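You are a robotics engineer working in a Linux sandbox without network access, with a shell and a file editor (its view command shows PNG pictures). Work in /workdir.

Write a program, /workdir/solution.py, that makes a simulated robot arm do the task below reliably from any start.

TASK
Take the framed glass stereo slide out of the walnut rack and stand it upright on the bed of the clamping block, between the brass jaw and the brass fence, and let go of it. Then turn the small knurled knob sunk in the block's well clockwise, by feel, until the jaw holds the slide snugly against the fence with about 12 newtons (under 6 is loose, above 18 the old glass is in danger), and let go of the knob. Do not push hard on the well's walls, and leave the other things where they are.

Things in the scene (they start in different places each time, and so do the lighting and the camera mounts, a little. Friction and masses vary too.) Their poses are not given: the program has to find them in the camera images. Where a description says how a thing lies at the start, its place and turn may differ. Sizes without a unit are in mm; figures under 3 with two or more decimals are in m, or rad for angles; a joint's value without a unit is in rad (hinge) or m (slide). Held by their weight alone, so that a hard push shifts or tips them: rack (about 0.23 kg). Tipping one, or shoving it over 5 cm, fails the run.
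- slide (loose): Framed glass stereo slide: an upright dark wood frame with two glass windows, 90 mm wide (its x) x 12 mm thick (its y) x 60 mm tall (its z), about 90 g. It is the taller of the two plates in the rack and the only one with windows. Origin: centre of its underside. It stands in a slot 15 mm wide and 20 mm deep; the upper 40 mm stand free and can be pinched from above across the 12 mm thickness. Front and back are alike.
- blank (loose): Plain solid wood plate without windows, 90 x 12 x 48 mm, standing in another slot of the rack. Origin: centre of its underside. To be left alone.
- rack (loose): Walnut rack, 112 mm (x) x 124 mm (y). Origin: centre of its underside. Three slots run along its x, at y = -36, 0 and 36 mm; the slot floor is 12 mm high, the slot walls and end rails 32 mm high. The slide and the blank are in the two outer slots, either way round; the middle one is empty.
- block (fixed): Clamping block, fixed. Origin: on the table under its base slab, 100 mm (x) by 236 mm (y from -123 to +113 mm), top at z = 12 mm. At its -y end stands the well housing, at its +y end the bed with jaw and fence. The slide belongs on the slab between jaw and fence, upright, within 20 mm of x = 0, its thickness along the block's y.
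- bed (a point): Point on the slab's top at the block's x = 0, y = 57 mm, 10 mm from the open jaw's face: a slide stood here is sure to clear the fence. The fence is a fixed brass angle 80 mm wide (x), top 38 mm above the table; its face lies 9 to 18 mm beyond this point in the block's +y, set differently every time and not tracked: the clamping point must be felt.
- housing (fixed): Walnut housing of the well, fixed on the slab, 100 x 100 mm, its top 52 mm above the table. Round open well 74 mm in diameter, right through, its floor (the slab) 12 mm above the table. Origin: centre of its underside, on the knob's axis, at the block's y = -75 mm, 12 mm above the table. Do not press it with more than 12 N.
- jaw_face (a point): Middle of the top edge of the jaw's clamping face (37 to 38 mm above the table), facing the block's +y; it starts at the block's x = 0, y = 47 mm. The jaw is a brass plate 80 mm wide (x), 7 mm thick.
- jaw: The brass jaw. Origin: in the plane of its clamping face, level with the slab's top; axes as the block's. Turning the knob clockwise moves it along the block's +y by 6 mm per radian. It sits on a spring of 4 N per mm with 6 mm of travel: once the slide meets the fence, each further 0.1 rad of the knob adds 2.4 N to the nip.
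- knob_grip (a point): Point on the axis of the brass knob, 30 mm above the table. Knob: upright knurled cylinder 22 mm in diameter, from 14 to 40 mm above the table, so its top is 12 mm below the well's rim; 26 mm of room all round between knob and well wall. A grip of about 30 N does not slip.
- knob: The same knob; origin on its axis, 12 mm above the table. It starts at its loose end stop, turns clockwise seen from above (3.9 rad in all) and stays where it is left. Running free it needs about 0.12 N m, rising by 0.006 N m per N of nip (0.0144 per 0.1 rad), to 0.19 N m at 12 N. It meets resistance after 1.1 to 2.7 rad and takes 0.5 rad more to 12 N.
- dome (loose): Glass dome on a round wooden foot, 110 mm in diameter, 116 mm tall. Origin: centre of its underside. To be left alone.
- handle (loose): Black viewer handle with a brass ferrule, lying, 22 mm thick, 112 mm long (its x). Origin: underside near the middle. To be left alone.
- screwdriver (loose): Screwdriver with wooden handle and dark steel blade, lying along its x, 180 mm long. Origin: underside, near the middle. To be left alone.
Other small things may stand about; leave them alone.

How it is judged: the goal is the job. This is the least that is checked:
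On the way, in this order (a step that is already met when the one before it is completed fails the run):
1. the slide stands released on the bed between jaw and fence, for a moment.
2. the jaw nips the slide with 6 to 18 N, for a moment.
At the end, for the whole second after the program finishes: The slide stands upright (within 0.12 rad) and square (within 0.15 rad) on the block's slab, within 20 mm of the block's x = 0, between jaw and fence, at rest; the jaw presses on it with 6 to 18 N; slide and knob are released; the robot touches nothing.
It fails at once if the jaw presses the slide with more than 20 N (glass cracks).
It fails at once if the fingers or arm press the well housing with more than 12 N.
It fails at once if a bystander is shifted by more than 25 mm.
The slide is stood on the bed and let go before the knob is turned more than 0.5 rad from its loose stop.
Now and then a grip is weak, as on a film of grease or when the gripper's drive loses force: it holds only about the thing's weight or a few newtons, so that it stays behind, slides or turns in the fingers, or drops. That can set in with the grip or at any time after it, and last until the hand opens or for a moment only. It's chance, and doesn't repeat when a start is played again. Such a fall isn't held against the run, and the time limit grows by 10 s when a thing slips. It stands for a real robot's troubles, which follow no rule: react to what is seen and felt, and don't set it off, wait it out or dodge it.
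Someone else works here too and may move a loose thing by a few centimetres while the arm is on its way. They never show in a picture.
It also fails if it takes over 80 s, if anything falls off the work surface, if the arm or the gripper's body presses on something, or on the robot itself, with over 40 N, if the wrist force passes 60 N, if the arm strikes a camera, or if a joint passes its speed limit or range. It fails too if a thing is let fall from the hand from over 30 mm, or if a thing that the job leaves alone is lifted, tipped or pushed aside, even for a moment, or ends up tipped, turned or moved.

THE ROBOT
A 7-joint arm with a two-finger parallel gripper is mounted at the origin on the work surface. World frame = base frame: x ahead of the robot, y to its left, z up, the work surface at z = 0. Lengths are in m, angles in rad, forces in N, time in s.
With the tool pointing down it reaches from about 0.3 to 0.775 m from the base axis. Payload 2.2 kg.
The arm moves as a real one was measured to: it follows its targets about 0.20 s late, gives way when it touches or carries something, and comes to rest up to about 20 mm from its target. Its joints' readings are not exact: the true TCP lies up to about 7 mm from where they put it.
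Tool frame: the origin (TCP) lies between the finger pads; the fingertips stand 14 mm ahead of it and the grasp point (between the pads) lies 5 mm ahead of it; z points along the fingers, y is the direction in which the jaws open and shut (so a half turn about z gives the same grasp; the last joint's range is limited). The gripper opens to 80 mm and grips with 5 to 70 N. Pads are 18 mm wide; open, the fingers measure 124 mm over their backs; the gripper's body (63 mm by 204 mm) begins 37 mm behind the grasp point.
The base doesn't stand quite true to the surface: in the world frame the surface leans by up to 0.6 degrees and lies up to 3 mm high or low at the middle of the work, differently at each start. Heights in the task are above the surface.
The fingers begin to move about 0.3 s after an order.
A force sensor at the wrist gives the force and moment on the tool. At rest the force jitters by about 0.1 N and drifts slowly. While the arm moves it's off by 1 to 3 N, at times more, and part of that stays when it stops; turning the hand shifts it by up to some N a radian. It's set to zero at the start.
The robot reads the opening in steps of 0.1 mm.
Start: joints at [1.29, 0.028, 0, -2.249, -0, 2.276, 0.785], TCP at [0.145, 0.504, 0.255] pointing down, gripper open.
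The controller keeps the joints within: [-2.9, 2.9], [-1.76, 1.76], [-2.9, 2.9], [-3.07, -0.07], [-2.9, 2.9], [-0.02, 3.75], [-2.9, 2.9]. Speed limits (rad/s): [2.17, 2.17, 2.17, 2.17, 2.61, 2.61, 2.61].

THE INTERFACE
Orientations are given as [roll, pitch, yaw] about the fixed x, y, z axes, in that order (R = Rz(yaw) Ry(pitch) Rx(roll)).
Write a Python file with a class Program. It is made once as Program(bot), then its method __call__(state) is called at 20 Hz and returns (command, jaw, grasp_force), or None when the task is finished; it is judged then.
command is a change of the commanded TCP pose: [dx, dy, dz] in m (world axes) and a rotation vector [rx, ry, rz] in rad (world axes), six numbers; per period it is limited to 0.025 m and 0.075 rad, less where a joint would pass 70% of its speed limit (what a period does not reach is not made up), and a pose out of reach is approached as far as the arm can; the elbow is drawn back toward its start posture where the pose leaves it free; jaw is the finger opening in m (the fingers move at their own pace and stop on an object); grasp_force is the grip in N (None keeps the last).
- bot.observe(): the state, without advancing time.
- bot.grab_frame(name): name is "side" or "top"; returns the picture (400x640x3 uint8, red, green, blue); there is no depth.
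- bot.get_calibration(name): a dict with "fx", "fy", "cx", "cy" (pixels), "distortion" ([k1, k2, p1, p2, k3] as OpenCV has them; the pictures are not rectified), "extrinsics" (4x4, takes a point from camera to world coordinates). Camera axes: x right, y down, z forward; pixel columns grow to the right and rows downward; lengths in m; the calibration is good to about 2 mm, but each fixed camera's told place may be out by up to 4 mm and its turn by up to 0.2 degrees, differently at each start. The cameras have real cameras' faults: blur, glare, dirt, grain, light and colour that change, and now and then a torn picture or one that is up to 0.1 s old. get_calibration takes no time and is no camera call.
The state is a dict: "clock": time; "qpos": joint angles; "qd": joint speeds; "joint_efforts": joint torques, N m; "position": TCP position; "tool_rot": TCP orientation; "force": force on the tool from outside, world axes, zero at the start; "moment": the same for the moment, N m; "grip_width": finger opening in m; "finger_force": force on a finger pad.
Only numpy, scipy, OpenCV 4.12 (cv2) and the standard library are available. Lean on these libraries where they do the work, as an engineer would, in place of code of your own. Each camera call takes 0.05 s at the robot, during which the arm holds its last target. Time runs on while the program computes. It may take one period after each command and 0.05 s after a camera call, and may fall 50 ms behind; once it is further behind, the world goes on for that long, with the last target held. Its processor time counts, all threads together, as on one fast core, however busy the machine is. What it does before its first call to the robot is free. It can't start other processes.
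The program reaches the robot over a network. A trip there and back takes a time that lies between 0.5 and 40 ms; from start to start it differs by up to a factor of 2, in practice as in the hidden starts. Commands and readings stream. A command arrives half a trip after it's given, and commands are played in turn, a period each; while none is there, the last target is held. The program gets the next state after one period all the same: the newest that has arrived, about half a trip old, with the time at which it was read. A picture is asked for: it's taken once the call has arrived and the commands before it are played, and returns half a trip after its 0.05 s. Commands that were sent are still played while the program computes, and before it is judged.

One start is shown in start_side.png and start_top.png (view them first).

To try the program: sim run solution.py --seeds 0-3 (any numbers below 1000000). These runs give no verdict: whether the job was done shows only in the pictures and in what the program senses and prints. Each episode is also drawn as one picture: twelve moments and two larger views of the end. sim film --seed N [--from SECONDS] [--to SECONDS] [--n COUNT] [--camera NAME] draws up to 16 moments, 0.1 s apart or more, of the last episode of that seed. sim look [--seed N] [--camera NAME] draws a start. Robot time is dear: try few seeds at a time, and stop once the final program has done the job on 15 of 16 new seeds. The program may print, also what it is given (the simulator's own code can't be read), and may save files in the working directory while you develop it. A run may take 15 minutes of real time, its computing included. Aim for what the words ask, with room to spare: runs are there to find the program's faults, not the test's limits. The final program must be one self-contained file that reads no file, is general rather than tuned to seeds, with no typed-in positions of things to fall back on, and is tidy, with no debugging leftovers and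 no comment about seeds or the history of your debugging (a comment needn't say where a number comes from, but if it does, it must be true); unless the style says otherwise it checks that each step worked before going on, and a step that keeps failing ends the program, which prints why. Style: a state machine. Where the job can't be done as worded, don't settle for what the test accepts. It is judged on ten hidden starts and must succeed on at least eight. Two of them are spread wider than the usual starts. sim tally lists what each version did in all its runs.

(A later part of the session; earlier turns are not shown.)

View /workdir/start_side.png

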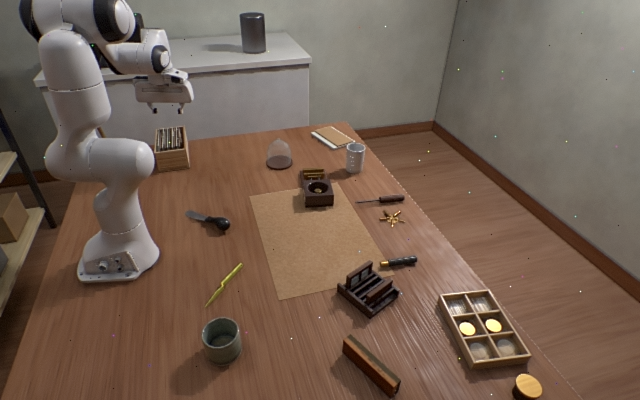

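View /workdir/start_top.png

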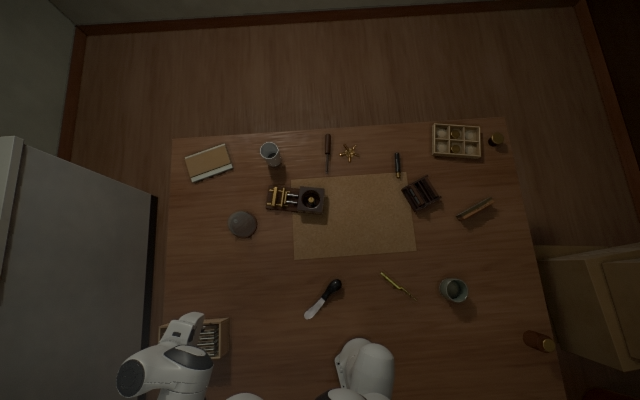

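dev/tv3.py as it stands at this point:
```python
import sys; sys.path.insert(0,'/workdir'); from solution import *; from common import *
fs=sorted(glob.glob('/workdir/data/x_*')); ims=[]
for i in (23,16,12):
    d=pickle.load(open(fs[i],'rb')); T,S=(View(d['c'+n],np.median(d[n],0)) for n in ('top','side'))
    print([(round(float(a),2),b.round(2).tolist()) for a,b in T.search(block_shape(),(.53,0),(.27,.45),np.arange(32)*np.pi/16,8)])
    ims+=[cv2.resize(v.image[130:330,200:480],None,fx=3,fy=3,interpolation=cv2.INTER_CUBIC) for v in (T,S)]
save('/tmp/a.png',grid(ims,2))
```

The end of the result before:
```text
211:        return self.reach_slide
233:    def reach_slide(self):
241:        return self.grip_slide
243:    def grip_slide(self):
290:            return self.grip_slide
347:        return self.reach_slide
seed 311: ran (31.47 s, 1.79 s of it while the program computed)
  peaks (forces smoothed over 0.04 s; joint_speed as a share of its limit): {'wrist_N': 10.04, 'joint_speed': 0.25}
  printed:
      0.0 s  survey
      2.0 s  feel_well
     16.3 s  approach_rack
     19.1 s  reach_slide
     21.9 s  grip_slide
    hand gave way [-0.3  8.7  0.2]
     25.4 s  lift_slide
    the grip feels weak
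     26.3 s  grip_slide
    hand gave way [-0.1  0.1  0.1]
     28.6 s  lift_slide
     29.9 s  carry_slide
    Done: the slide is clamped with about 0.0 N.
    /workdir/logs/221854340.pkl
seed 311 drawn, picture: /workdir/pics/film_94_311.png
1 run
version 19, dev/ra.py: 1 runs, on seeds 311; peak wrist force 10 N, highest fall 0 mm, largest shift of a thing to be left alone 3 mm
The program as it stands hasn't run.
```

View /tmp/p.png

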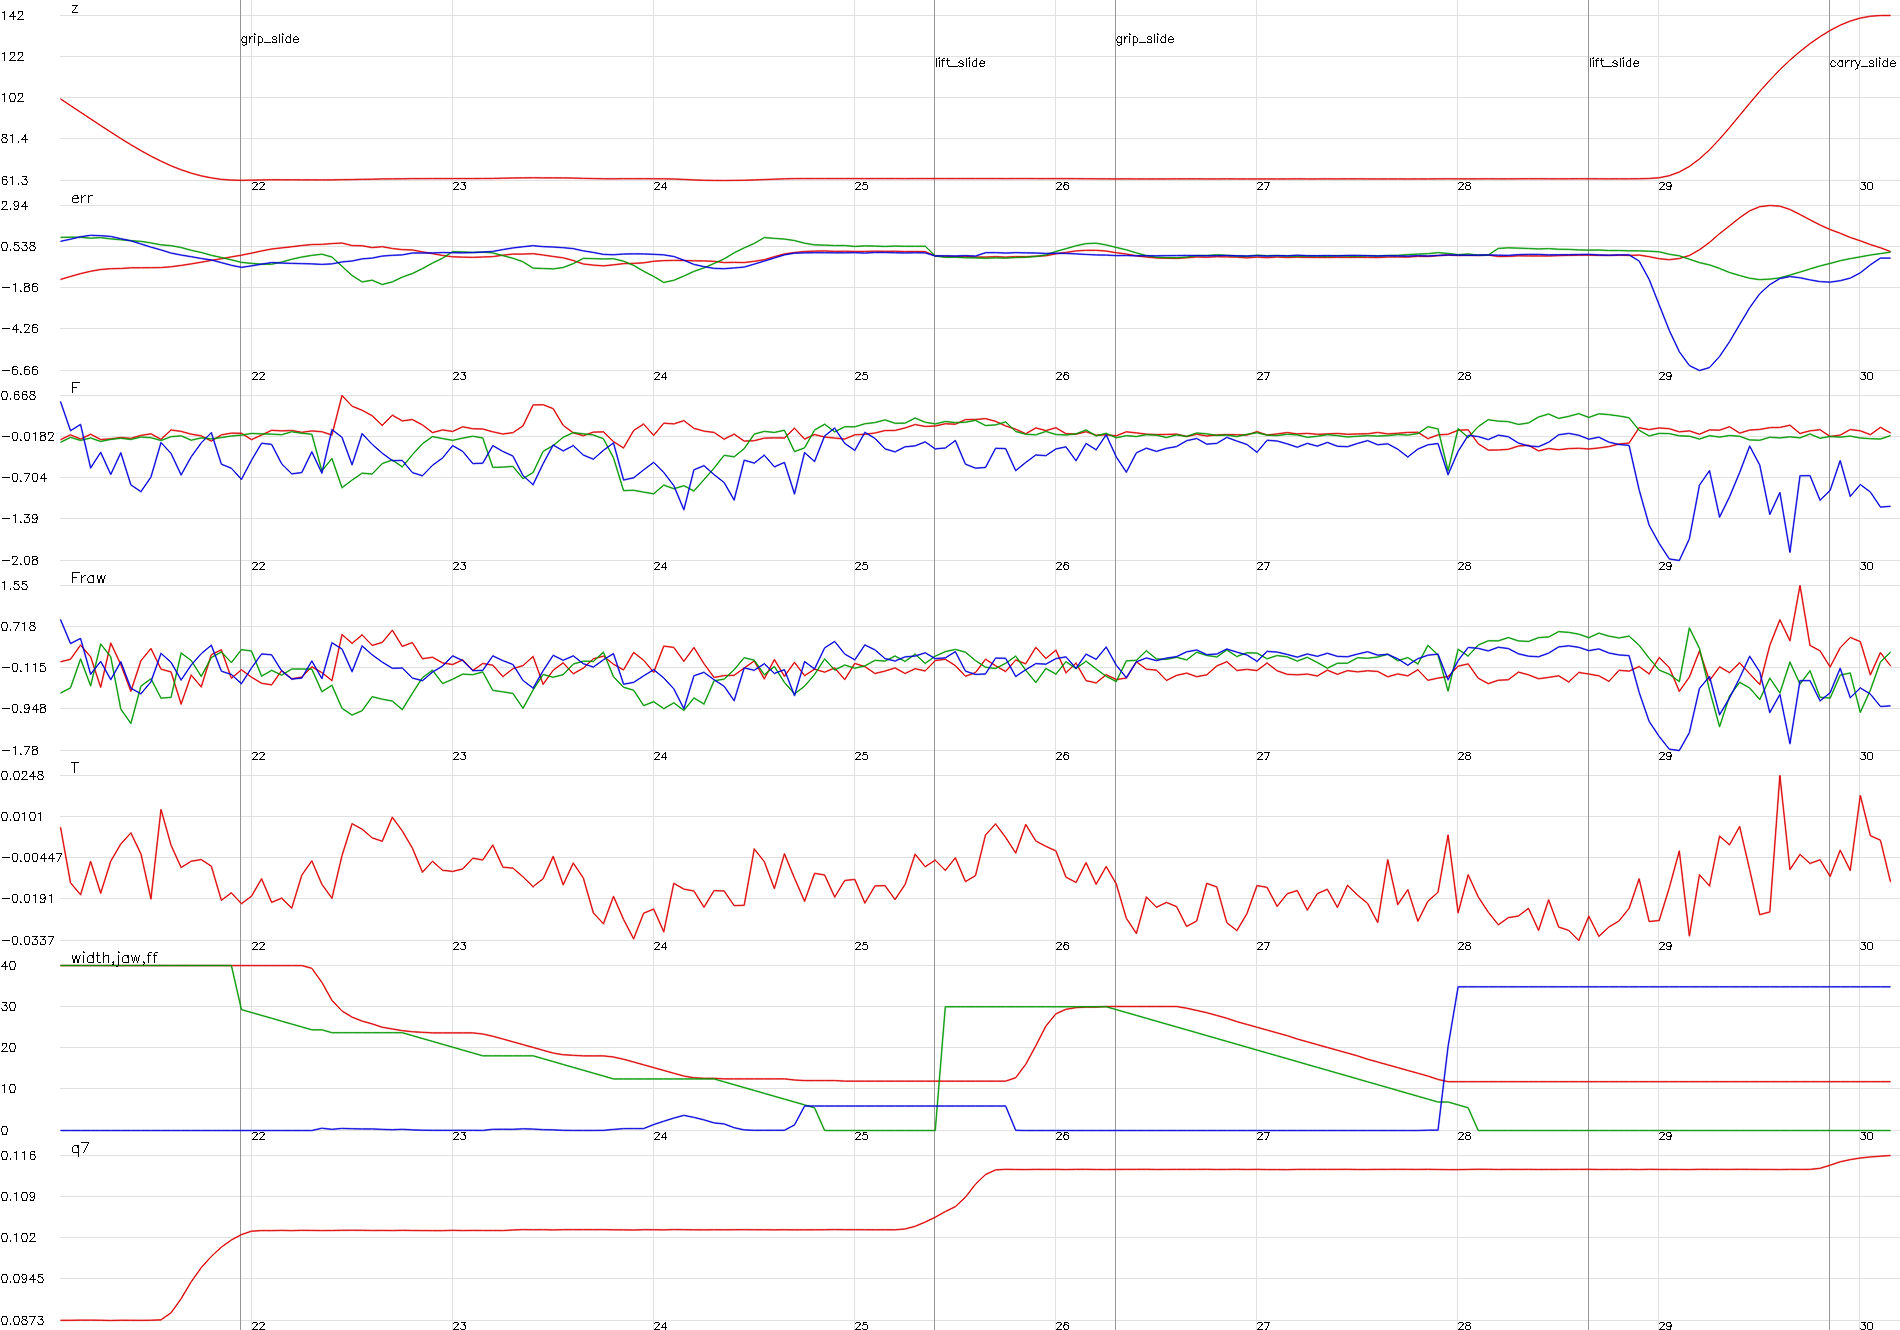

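```bash
cd /workdir; md5sum solution.py; sim run solution.py --seeds 400-407 | grep -v -e drawn -e printed | awk '/ s  [a-z_]+$/{printf "%s ", $3; next}{print}'; sim tally | tail -1
```

```text
623a9b379ac069589d1d7d83bf395ce2  solution.py
seed 400: ran (51.64 s, 1.59 s of it while the program computed)
  peaks (forces smoothed over 0.04 s; joint_speed as a share of its limit): {'wrist_N': 9.04, 'joint_speed': 0.58}
survey feel_well approach_rack reach_slide grip_slide lift_slide carry_slide lower_slide release_slide check_bed reach_knob grip_knob turn_knob release_knob withdraw     Done: the slide is clamped with about 12.3 N.
seed 401: ran (50.42 s, 1.62 s of it while the program computed)
  peaks (forces smoothed over 0.04 s; joint_speed as a share of its limit): {'wrist_N': 4.58, 'joint_speed': 0.53}
survey feel_well approach_rack reach_slide grip_slide lift_slide carry_slide lower_slide release_slide check_bed reach_knob grip_knob turn_knob release_knob withdraw     Done: the slide is clamped with about 13.3 N.
seed 402: ran (50.82 s, 1.68 s of it while the program computed)
  peaks (forces smoothed over 0.04 s; joint_speed as a share of its limit): {'wrist_N': 8.94, 'joint_speed': 0.53}
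survey feel_well approach_rack reach_slide grip_slide lift_slide carry_slide lower_slide release_slide check_bed reach_knob grip_knob turn_knob release_knob withdraw     Done: the slide is clamped with about 11.4 N.
seed 403: ran (49.78 s, 1.74 s of it while the program computed)
  peaks (forces smoothed over 0.04 s; joint_speed as a share of its limit): {'wrist_N': 8.58, 'joint_speed': 0.58}
survey feel_well approach_rack reach_slide grip_slide lift_slide carry_slide lower_slide release_slide check_bed reach_knob grip_knob turn_knob release_knob withdraw     Done: the slide is clamped with about 12.0 N.
seed 404: ran (52.2 s, 2.18 s of it while the program computed)
  peaks (forces smoothed over 0.04 s; joint_speed as a share of its limit): {'wrist_N': 6.9, 'joint_speed': 0.53}
survey feel_well approach_rack reach_slide grip_slide lift_slide carry_slide lower_slide release_slide check_bed reach_knob grip_knob turn_knob release_knob withdraw     Done: the slide is clamped with about 12.8 N.
seed 405: ran (49.75 s, 2.16 s of it while the program computed)
  peaks (forces smoothed over 0.04 s; joint_speed as a share of its limit): {'wrist_N': 6.14, 'joint_speed': 0.57}
survey feel_well approach_rack reach_slide grip_slide lift_slide carry_slide lower_slide release_slide check_bed reach_knob grip_knob turn_knob release_knob withdraw     Done: the slide is clamped with about 14.0 N.
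seed 406: ran (51.4 s, 2.42 s of it while the program computed)
  peaks (forces smoothed over 0.04 s; joint_speed as a share of its limit): {'wrist_N': 7.94, 'joint_speed': 0.58}
survey feel_well approach_rack reach_slide grip_slide lift_slide carry_slide lower_slide release_slide check_bed reach_knob grip_knob turn_knob release_knob withdraw     Done: the slide is clamped with about 11.4 N.
seed 407: ran (52.23 s, 1.96 s of it while the program computed)
  peaks (forces smoothed over 0.04 s; joint_speed as a share of its limit): {'wrist_N': 6.7, 'joint_speed': 0.56}
survey feel_well approach_rack reach_slide grip_slide lift_slide carry_slide lower_slide release_slide check_bed reach_knob grip_knob turn_knob release_knob withdraw     Done: the slide is clamped with about 12.0 N.
8 run
version 20, solution.py as it stands: 8 runs, on seeds 400-407; peak wrist force 9 N, highest fall 0 mm, largest shift of a thing to be left alone 2 mm
```

```bash
cd /workdir; sim run solution.py --seeds 408-415 | grep -v -e drawn -e printed | awk '/ s  [a-z_]+$/{printf "%s ", $3; next}{print}'; sim tally | tail -1; md5sum solution.py; python3 - <<'E'
import cv2,glob,numpy as np
ims=[]
for s in range(400,416):
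    im=cv2.imread(glob.glob(f'/workdir/pics/film_*_{s}.png')[0])[790:1050,780:1050]
    im=cv2.resize(im,None,fx=1.8,fy=1.8,interpolation=cv2.INTER_CUBIC); cv2.putText(im,str(s),(5,20),0,.7,(0,255,255),2); ims.append(im)
cv2.imwrite('/tmp/a.png',np.vstack([np.hstack(ims[i:i+4]) for i in range(0,16,4)]))
E
sed -n '1,/^# -* arm/p' solution.py | sed -n '95,260p'; grep -n -i "seed\|dbg\|pickle\|open(" solution.py
```

View /tmp/a.png

```text
seed 408: ran (52.56 s, 1.49 s of it while the program computed)
  peaks (forces smoothed over 0.04 s; joint_speed as a share of its limit): {'wrist_N': 4.08, 'joint_speed': 0.52}
survey feel_well approach_rack reach_slide grip_slide lift_slide carry_slide lower_slide release_slide check_bed reach_knob grip_knob turn_knob release_knob withdraw     Done: the slide is clamped with about 12.0 N.
seed 409: ran (54.15 s, 3.33 s of it while the program computed)
  peaks (forces smoothed over 0.04 s; joint_speed as a share of its limit): {'wrist_N': 9.25, 'joint_speed': 0.58}
survey feel_well approach_rack reach_slide grip_slide lift_slide carry_slide lower_slide release_slide check_bed reach_knob grip_knob turn_knob release_knob withdraw     Done: the slide is clamped with about 9.8 N.
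seed 410: ran (54.16 s, 2.78 s of it while the program computed)
  peaks (forces smoothed over 0.04 s; joint_speed as a share of its limit): {'wrist_N': 6.62, 'joint_speed': 0.54}
survey feel_well approach_rack reach_slide grip_slide lift_slide carry_slide lower_slide release_slide check_bed reach_knob grip_knob turn_knob release_knob withdraw     Done: the slide is clamped with about 11.1 N.
seed 411: ran (51.15 s, 2.21 s of it while the program computed)
  peaks (forces smoothed over 0.04 s; joint_speed as a share of its limit): {'wrist_N': 6.86, 'joint_speed': 0.56}
survey feel_well approach_rack reach_slide grip_slide lift_slide carry_slide lower_slide release_slide check_bed reach_knob grip_knob turn_knob release_knob withdraw     Done: the slide is clamped with about 14.1 N.
seed 412: ran (51.04 s, 2.25 s of it while the program computed)
  peaks (forces smoothed over 0.04 s; joint_speed as a share of its limit): {'wrist_N': 9.42, 'joint_speed': 0.57}
survey feel_well approach_rack reach_slide grip_slide lift_slide carry_slide lower_slide release_slide check_bed reach_knob grip_knob turn_knob release_knob withdraw     Done: the slide is clamped with about 10.9 N.
seed 413: ran (49.64 s, 2.08 s of it while the program computed)
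  peaks (forces smoothed over 0.04 s; joint_speed as a share of its limit): {'wrist_N': 7.48, 'joint_speed': 0.53}
survey feel_well approach_rack reach_slide grip_slide lift_slide carry_slide lower_slide release_slide check_bed reach_knob grip_knob turn_knob release_knob withdraw     Done: the slide is clamped with about 14.5 N.
seed 414: ran (51.56 s, 2.17 s of it while the program computed)
  peaks (forces smoothed over 0.04 s; joint_speed as a share of its limit): {'wrist_N': 9.38, 'joint_speed': 0.57}
survey feel_well approach_rack reach_slide grip_slide lift_slide carry_slide lower_slide release_slide check_bed reach_knob grip_knob turn_knob release_knob withdraw     Done: the slide is clamped with about 12.8 N.
seed 415: ran (53.62 s, 2.62 s of it while the program computed)
  peaks (forces smoothed over 0.04 s; joint_speed as a share of its limit): {'wrist_N': 7.32, 'joint_speed': 0.55}
survey feel_well approach_rack reach_slide grip_slide lift_slide carry_slide lower_slide release_slide check_bed reach_knob grip_knob turn_knob release_knob withdraw     Done: the slide is clamped with about 11.0 N.
8 run
version 20, solution.py as it stands: 16 runs, on seeds 400-415; peak wrist force 9 N, highest fall 0 mm, largest shift of a thing to be left alone 3 mm
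623a9b379ac069589d1d7d83bf395ce2  solution.py

    # The well and its knob are round, and are drawn into the housing's top.
    well = through_disc(np.flatnonzero(label == 3 * HOUSING + 2), RIM_Z, WELL_RADIUS)
    label[well] = 3 * WELL
    for z in np.arange(16, 40, 4) * MM:
        label[through_disc(well, z, KNOB_RADIUS)] = 3 * KNOB
    label[through_disc(well, KNOB_TOP_Z, KNOB_RADIUS)] = 3 * KNOB + 2
    return label.reshape(rays.shape[:-1])


# ---------------------------------------------------------------- vision
def blur(image, sigma):
    return cv2.GaussianBlur(image, (0, 0), sigma).reshape(image.shape)


def grow(mask, size):
    return cv2.dilate(np.uint8(mask), np.ones((size, size), np.uint8)) > 0


def detail(image, clear, scale):
    """An image with slow shading removed and contrast evened out, against glare and dirt."""
    clear = np.float32(clear)
    rest = clear * (image - blur(image * clear, 5 * scale) / (blur(clear, 5 * scale) + 1e-3))
    return rest / np.sqrt(blur(rest ** 2, 6 * scale) + (0.05 * scale) ** 2)


class View:
    """One camera's picture together with its calibration."""
    PLANE_Z = 0.03      # height of the plane onto which pictures are flattened for searching
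    CELL = 0.004

    def __init__(self, calibration, image):
        c = calibration
        self.matrix = np.array([[c["fx"], 0, c["cx"]], [0, c["fy"], c["cy"]], [0, 0, 1.]])
        self.distortion = np.asarray(c["distortion"], float)
        self.turn = np.asarray(c["extrinsics"])[:3, :3]
        self.eye = np.asarray(c["extrinsics"])[:3, 3]
        self.image = np.float32(image)
        self.grey = np.log(self.image[..., :2].mean(2) + 4)     # without blue, brass is bright
        self.clear = np.ones(self.grey.shape, np.uint8)

    def project(self, points):
        local = (np.reshape(points, (-1, 3)) - self.eye) @ self.turn
        uv = cv2.projectPoints(local, np.zeros(3), np.zeros(3), self.matrix, self.distortion)[0]
        return uv.reshape(np.shape(points)[:-1] + (2,))

    def hide(self, shape, position, rotation):
        """Disregard the pixels covered by a shape at the given place."""
        for box in shape:
            uv = self.project(rotation.apply(corners([box])) + position)
            cv2.fillConvexPoly(self.clear, cv2.convexHull(np.int32(uv.round())), 0)

    def window(self, shape, pose, samples):
        """The slices of the picture around a shape, and samples x samples rays per pixel."""
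        uv = self.project(to_world(pose, corners(shape)))
        size = np.array(self.grey.shape[::-1])
        low = np.clip(uv.min(0) - 6, 0, size - 8).astype(int)
        high = np.clip(uv.max(0) + 7, low + 8, size).astype(int)
        uv = np.dstack(np.meshgrid(*((np.arange(samples * a, samples * b) + 0.5) / samples - 0.5
                                     for a, b in zip(low, high))))
        xy = cv2.undistortPoints(uv.reshape(-1, 1, 2), self.matrix, self.distortion)[:, 0]
        rays = (np.c_[xy, np.ones(len(xy))] @ self.turn.T).reshape(uv.shape[:2] + (3,))
        return np.s_[low[1]:high[1], low[0]:high[0]], rays

    def grid(self, centre, half):
        """Points of the search plane, `half` (x, y) either side of `centre`."""
        nx, ny = np.round(np.broadcast_to(half, 2) / self.CELL).astype(int)
        x, y = np.mgrid[-nx:nx + 1, -ny:ny + 1] * self.CELL
        return np.dstack([x + centre[0], y + centre[1], np.full(x.shape, self.PLANE_Z)])

    def search(self, shape, centre, half, yaws, count=1, scale=1):
        """The best few distinct template matches of a shape in a region: (correlation, pose).

        A larger `scale` goes more by the outline and less by fine detail."""
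        stamp = self.grid(centre, np.linalg.norm(corners(shape)[:, :2], axis=1).max() + 0.025)
        margin = len(stamp) // 2
        grid = self.grid(centre, np.asarray(half) + margin * self.CELL)
        uv = np.float32(self.project(grid))
        flat = detail(cv2.remap(self.grey, uv, None, cv2.INTER_LINEAR, borderMode=cv2.BORDER_REPLICATE),
                      cv2.remap(self.clear, uv, None, cv2.INTER_NEAREST), scale)
        scores = []
        for yaw in yaws:
            label = cast(shape, (centre[0], centre[1], yaw), self.eye, stamp - self.eye)
            template = detail(blur(LOG_SHADE[label], 0.6), np.ones(label.shape), scale)
            scores.append(cv2.matchTemplate(flat, template, cv2.TM_CCOEFF_NORMED,
                                            mask=np.float32(grow(label >= 0, 3 + 4 * scale))))
        scores = np.nan_to_num(scores, posinf=0, neginf=0)
        scores[scores > 1] = 0      # round-off where the picture is blank
        matches = []
        for _ in range(count):
            k, i, j = np.unravel_index(scores.argmax(), scores.shape)
            matches.append((scores[k, i, j], np.r_[grid[i + margin, j + margin, :2], yaws[k]]))
            scores[:, max(i - 15, 0):i + 16, max(j - 15, 0):j + 16] = -1
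        return matches

    def fit(self, shape, pose, steps=6, soften=0.1):
        """Refine a pose by aligning a drawing of the shape with the picture (Gauss-Newton).

        The colours of faces and table are taken from the picture. Returns the pose and a
        quality of up to 1: the picture's correlation with the materials' typical shades, less
        the share of its variance that the drawing leaves unexplained."""
        pose = np.array(pose, float)
        window, rays = self.window(shape, pose, 3)
        patch, clear = blur(np.sqrt(self.image[window]), soften), self.clear[window] > 0
        middle = rays[1::3, 1::3]
        points = self.eye + middle * ((self.PLANE_Z - self.eye[2]) / middle[..., 2:])
        flows = [(self.project(points + step) - self.project(points)) / MM for step in MM * np.eye(3)[:2]]
        for _ in range(steps):
            label = cast(shape, pose, self.eye, rays)
            cover = [cv2.resize(np.float32(label == k), clear.shape[::-1], interpolation=cv2.INTER_AREA)
                     for k in np.unique(label)]
            cover = blur(np.dstack(cover), np.hypot(0.42, soften))
            bare = cover[..., 0] > 0.92
            near = clear & grow(~bare, 3)
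            if near.sum() < 100:
                return pose, -1.0
            seen = np.float32(bare & clear)[..., None]
            table = cover[..., :1] * blur(patch * seen, 1.5) / (blur(seen, 1.5) + 1e-6)
            faces = cover[near][:, 1:]
            normal = faces.T @ faces + 0.05 * np.eye(faces.shape[1])
            colours = np.linalg.solve(normal, faces.T @ (patch - table)[near] + 0.05 * patch[near].mean(0))
            drawing = cover[..., 1:] @ colours + table
            error = (patch - drawing)[near]
            dv, du = (gradient[near] for gradient in np.gradient(drawing, axis=(0, 1)))
            gx, gy = (du * flow[near][:, :1] + dv * flow[near][:, 1:] for flow in flows)
            lever = points[near][:, :2] - pose[:2]
            jacobian = -np.stack([gx, gy, gy * lever[:, :1] - gx * lever[:, 1:]], -1).reshape(-1, 9)
            # Leave out what a change of the colours would explain just as well.
            jacobian = (jacobian - faces @ np.linalg.solve(normal, faces.T @ jacobian)).reshape(-1, 3)
            weight = 1 / np.sqrt(1 + (error / (2 * error.std() + 1e-6)) ** 2).ravel()
            pose += 0.8 * np.linalg.lstsq(jacobian * weight[:, None], error.ravel() * weight, rcond=None)[0]
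        likeness = np.corrcoef(self.grey[window][near], cover[near] @ LOG_SHADE[np.unique(label)])[0, 1]
        return pose, likeness - error.var(0).sum() / patch[near].var(0).sum()

    def evidence(self, shape, part, pose):
        """How much better the picture correlates with a shape that has a part than without it."""
        window, rays = self.window(part, pose, 1)
        labels = [cast(boxes, pose, self.eye, rays) for boxes in (shape + part, shape)]
        where = grow(labels[0] != labels[1], 5) & (self.clear[window] > 0)
        present, absent = (np.corrcoef(self.grey[window][where], blur(LOG_SHADE[label], 0.6)[where])[0, 1]
                           for label in labels)
        return present - absent


def locate(top, side, shape, top_shape, turns):
    """Find a shape anywhere within reach: its pose from the top and from the side, or None.

    The top view proposes places; the side view, which tells things apart better, picks
    among them and among the `turns` that look alike from above."""
    guesses = [match for y in (-0.35, 0, 0.35)      # in strips, so that the templates' perspective holds
               for match in top.search(shape, (0.53, y), (0.27, 0.18), np.arange(32) * np.pi / 16, count=4, scale=2)]
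    matches = []
    for top_score, guess in sorted(guesses, key=lambda match: -match[0])[:8]:
        for turn in turns:
            score, pose = side.search(shape, guess[:2], 0.024, guess[2] + turn + np.array([-0.1, 0, 0.1]))[0]
            matches.append((top_score + score, pose, guess))
    fits = []
    for score, pose, guess in sorted(matches, key=lambda match: -match[0])[:3]:
        pose, quality = side.fit(shape, pose)
        fits.append((score + quality, pose, guess))
    quality, from_side, guess = max(fits, key=lambda fit: fit[0])
    if quality < 1.0:
        return None
    guess = top.search(shape, guess[:2], 0.024, [from_side[2]])[0][1]
    return top.fit(top_shape, guess, steps=10, soften=0.7)[0], from_side
```

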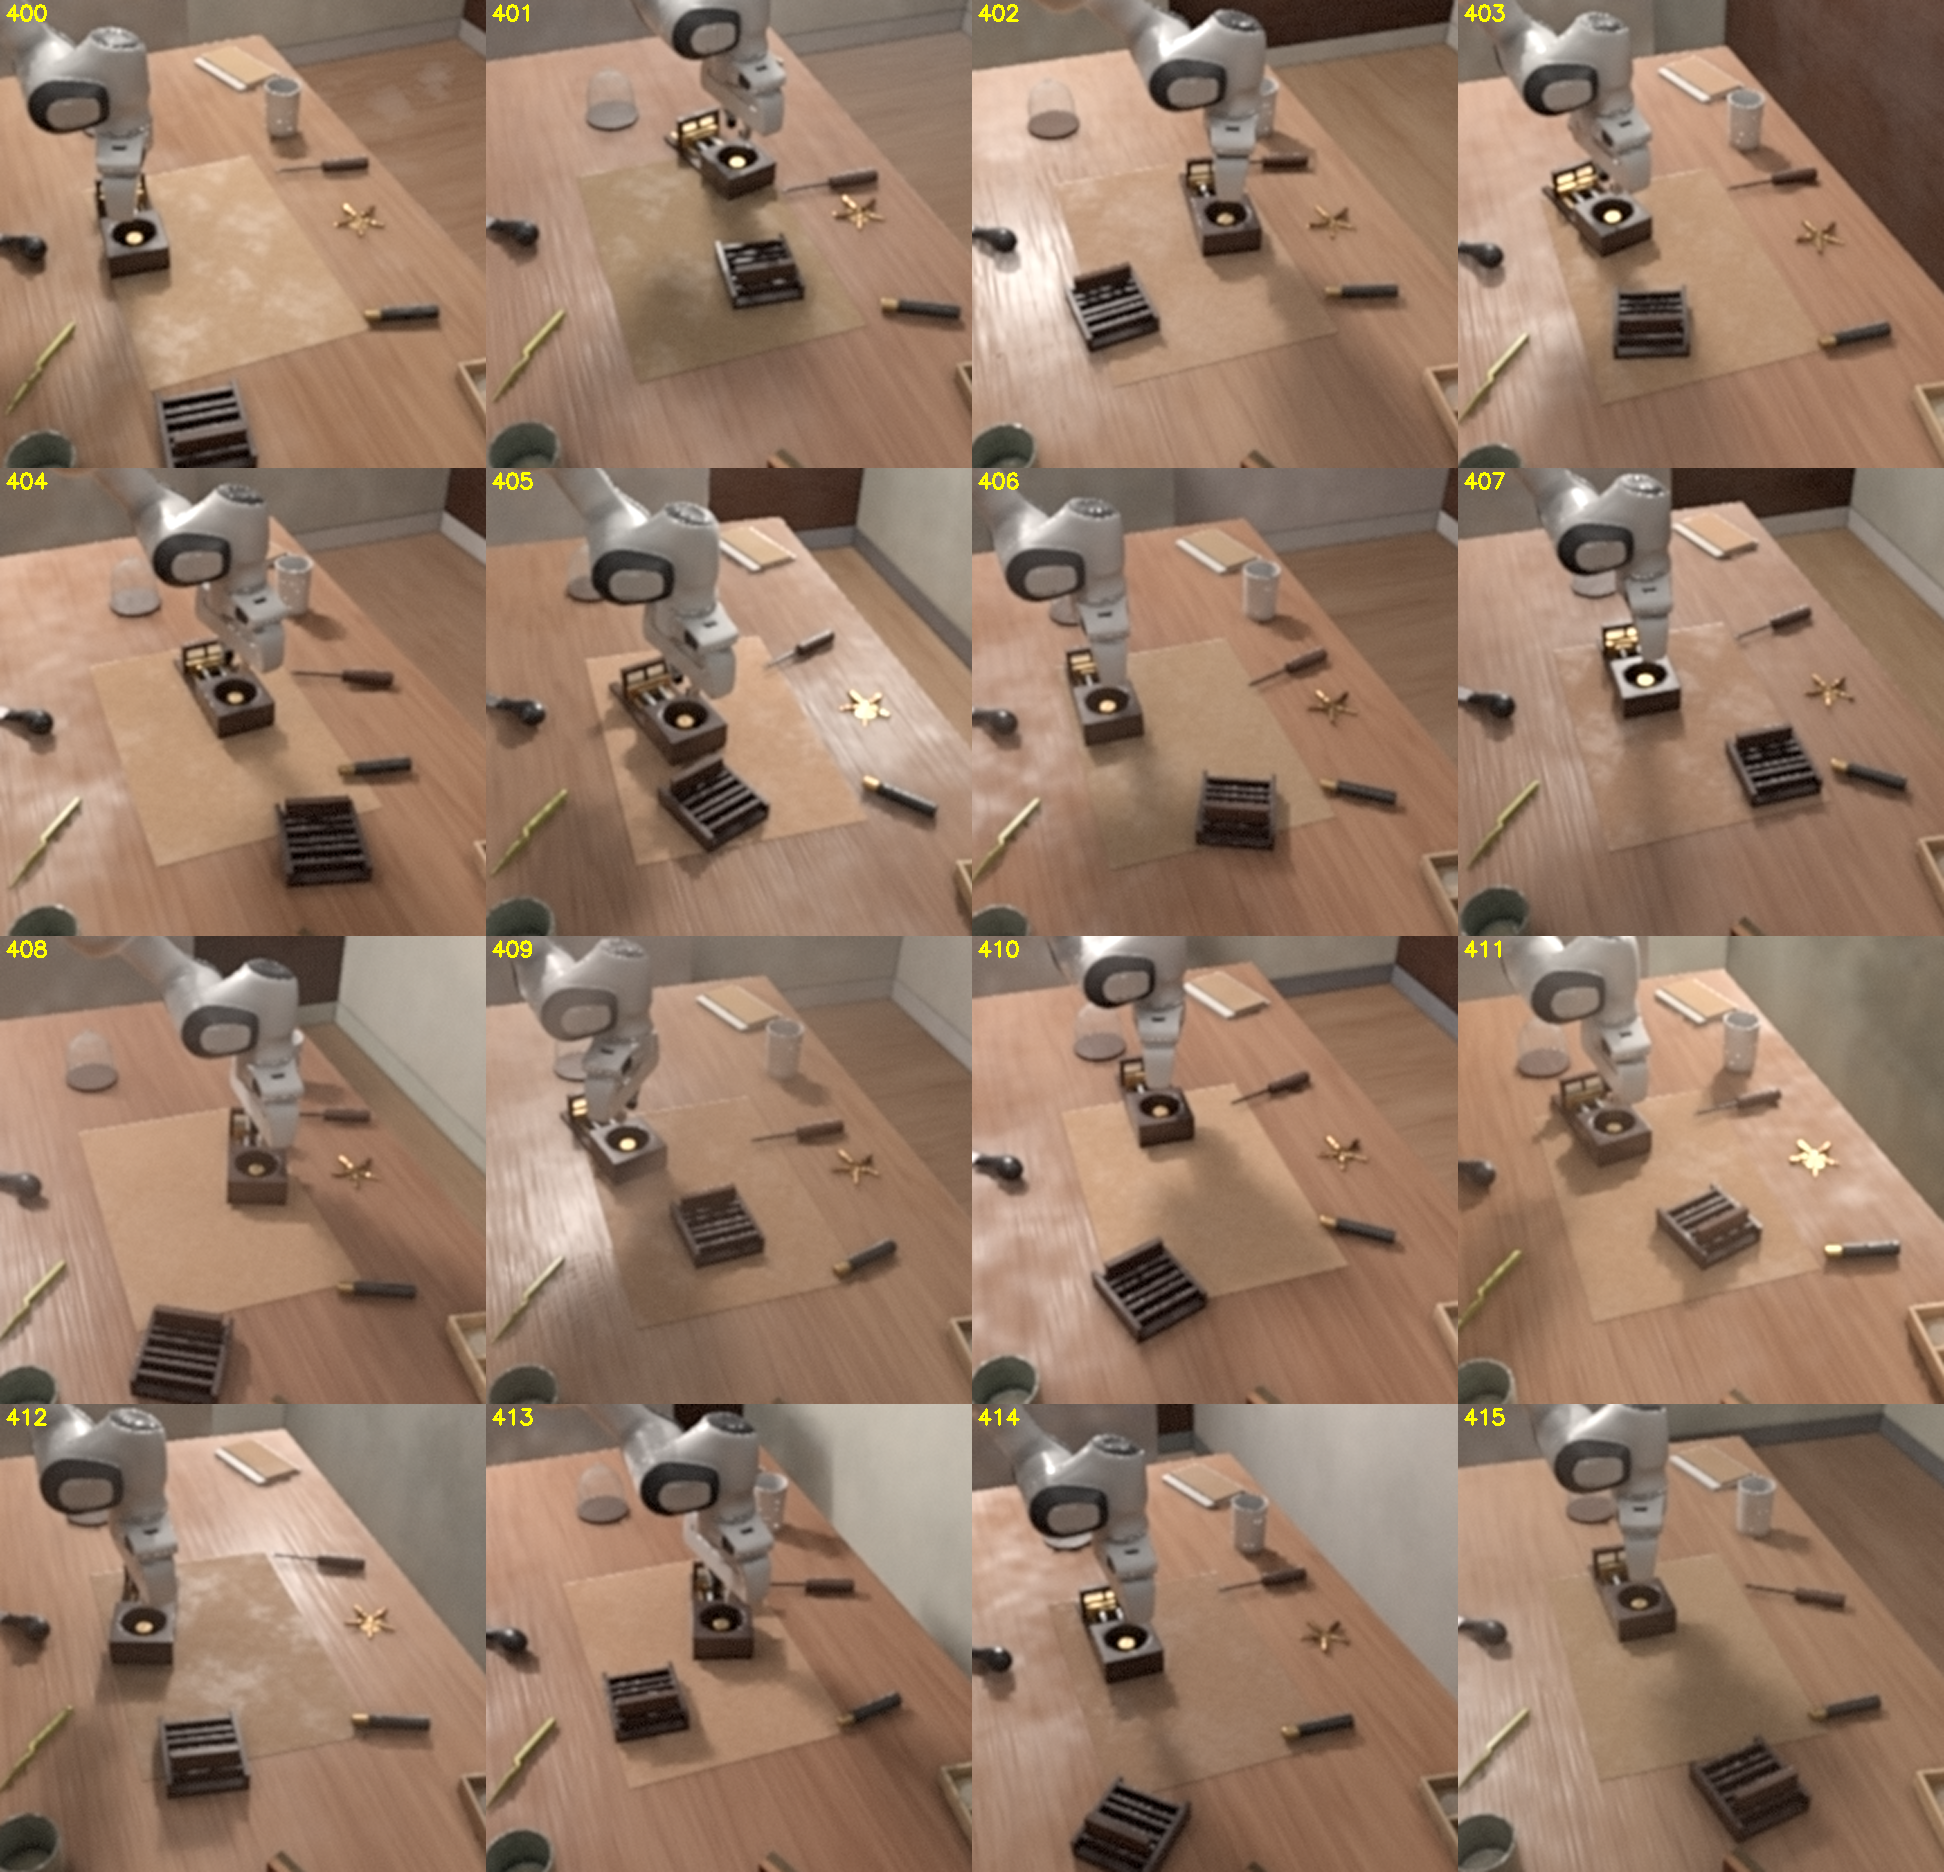

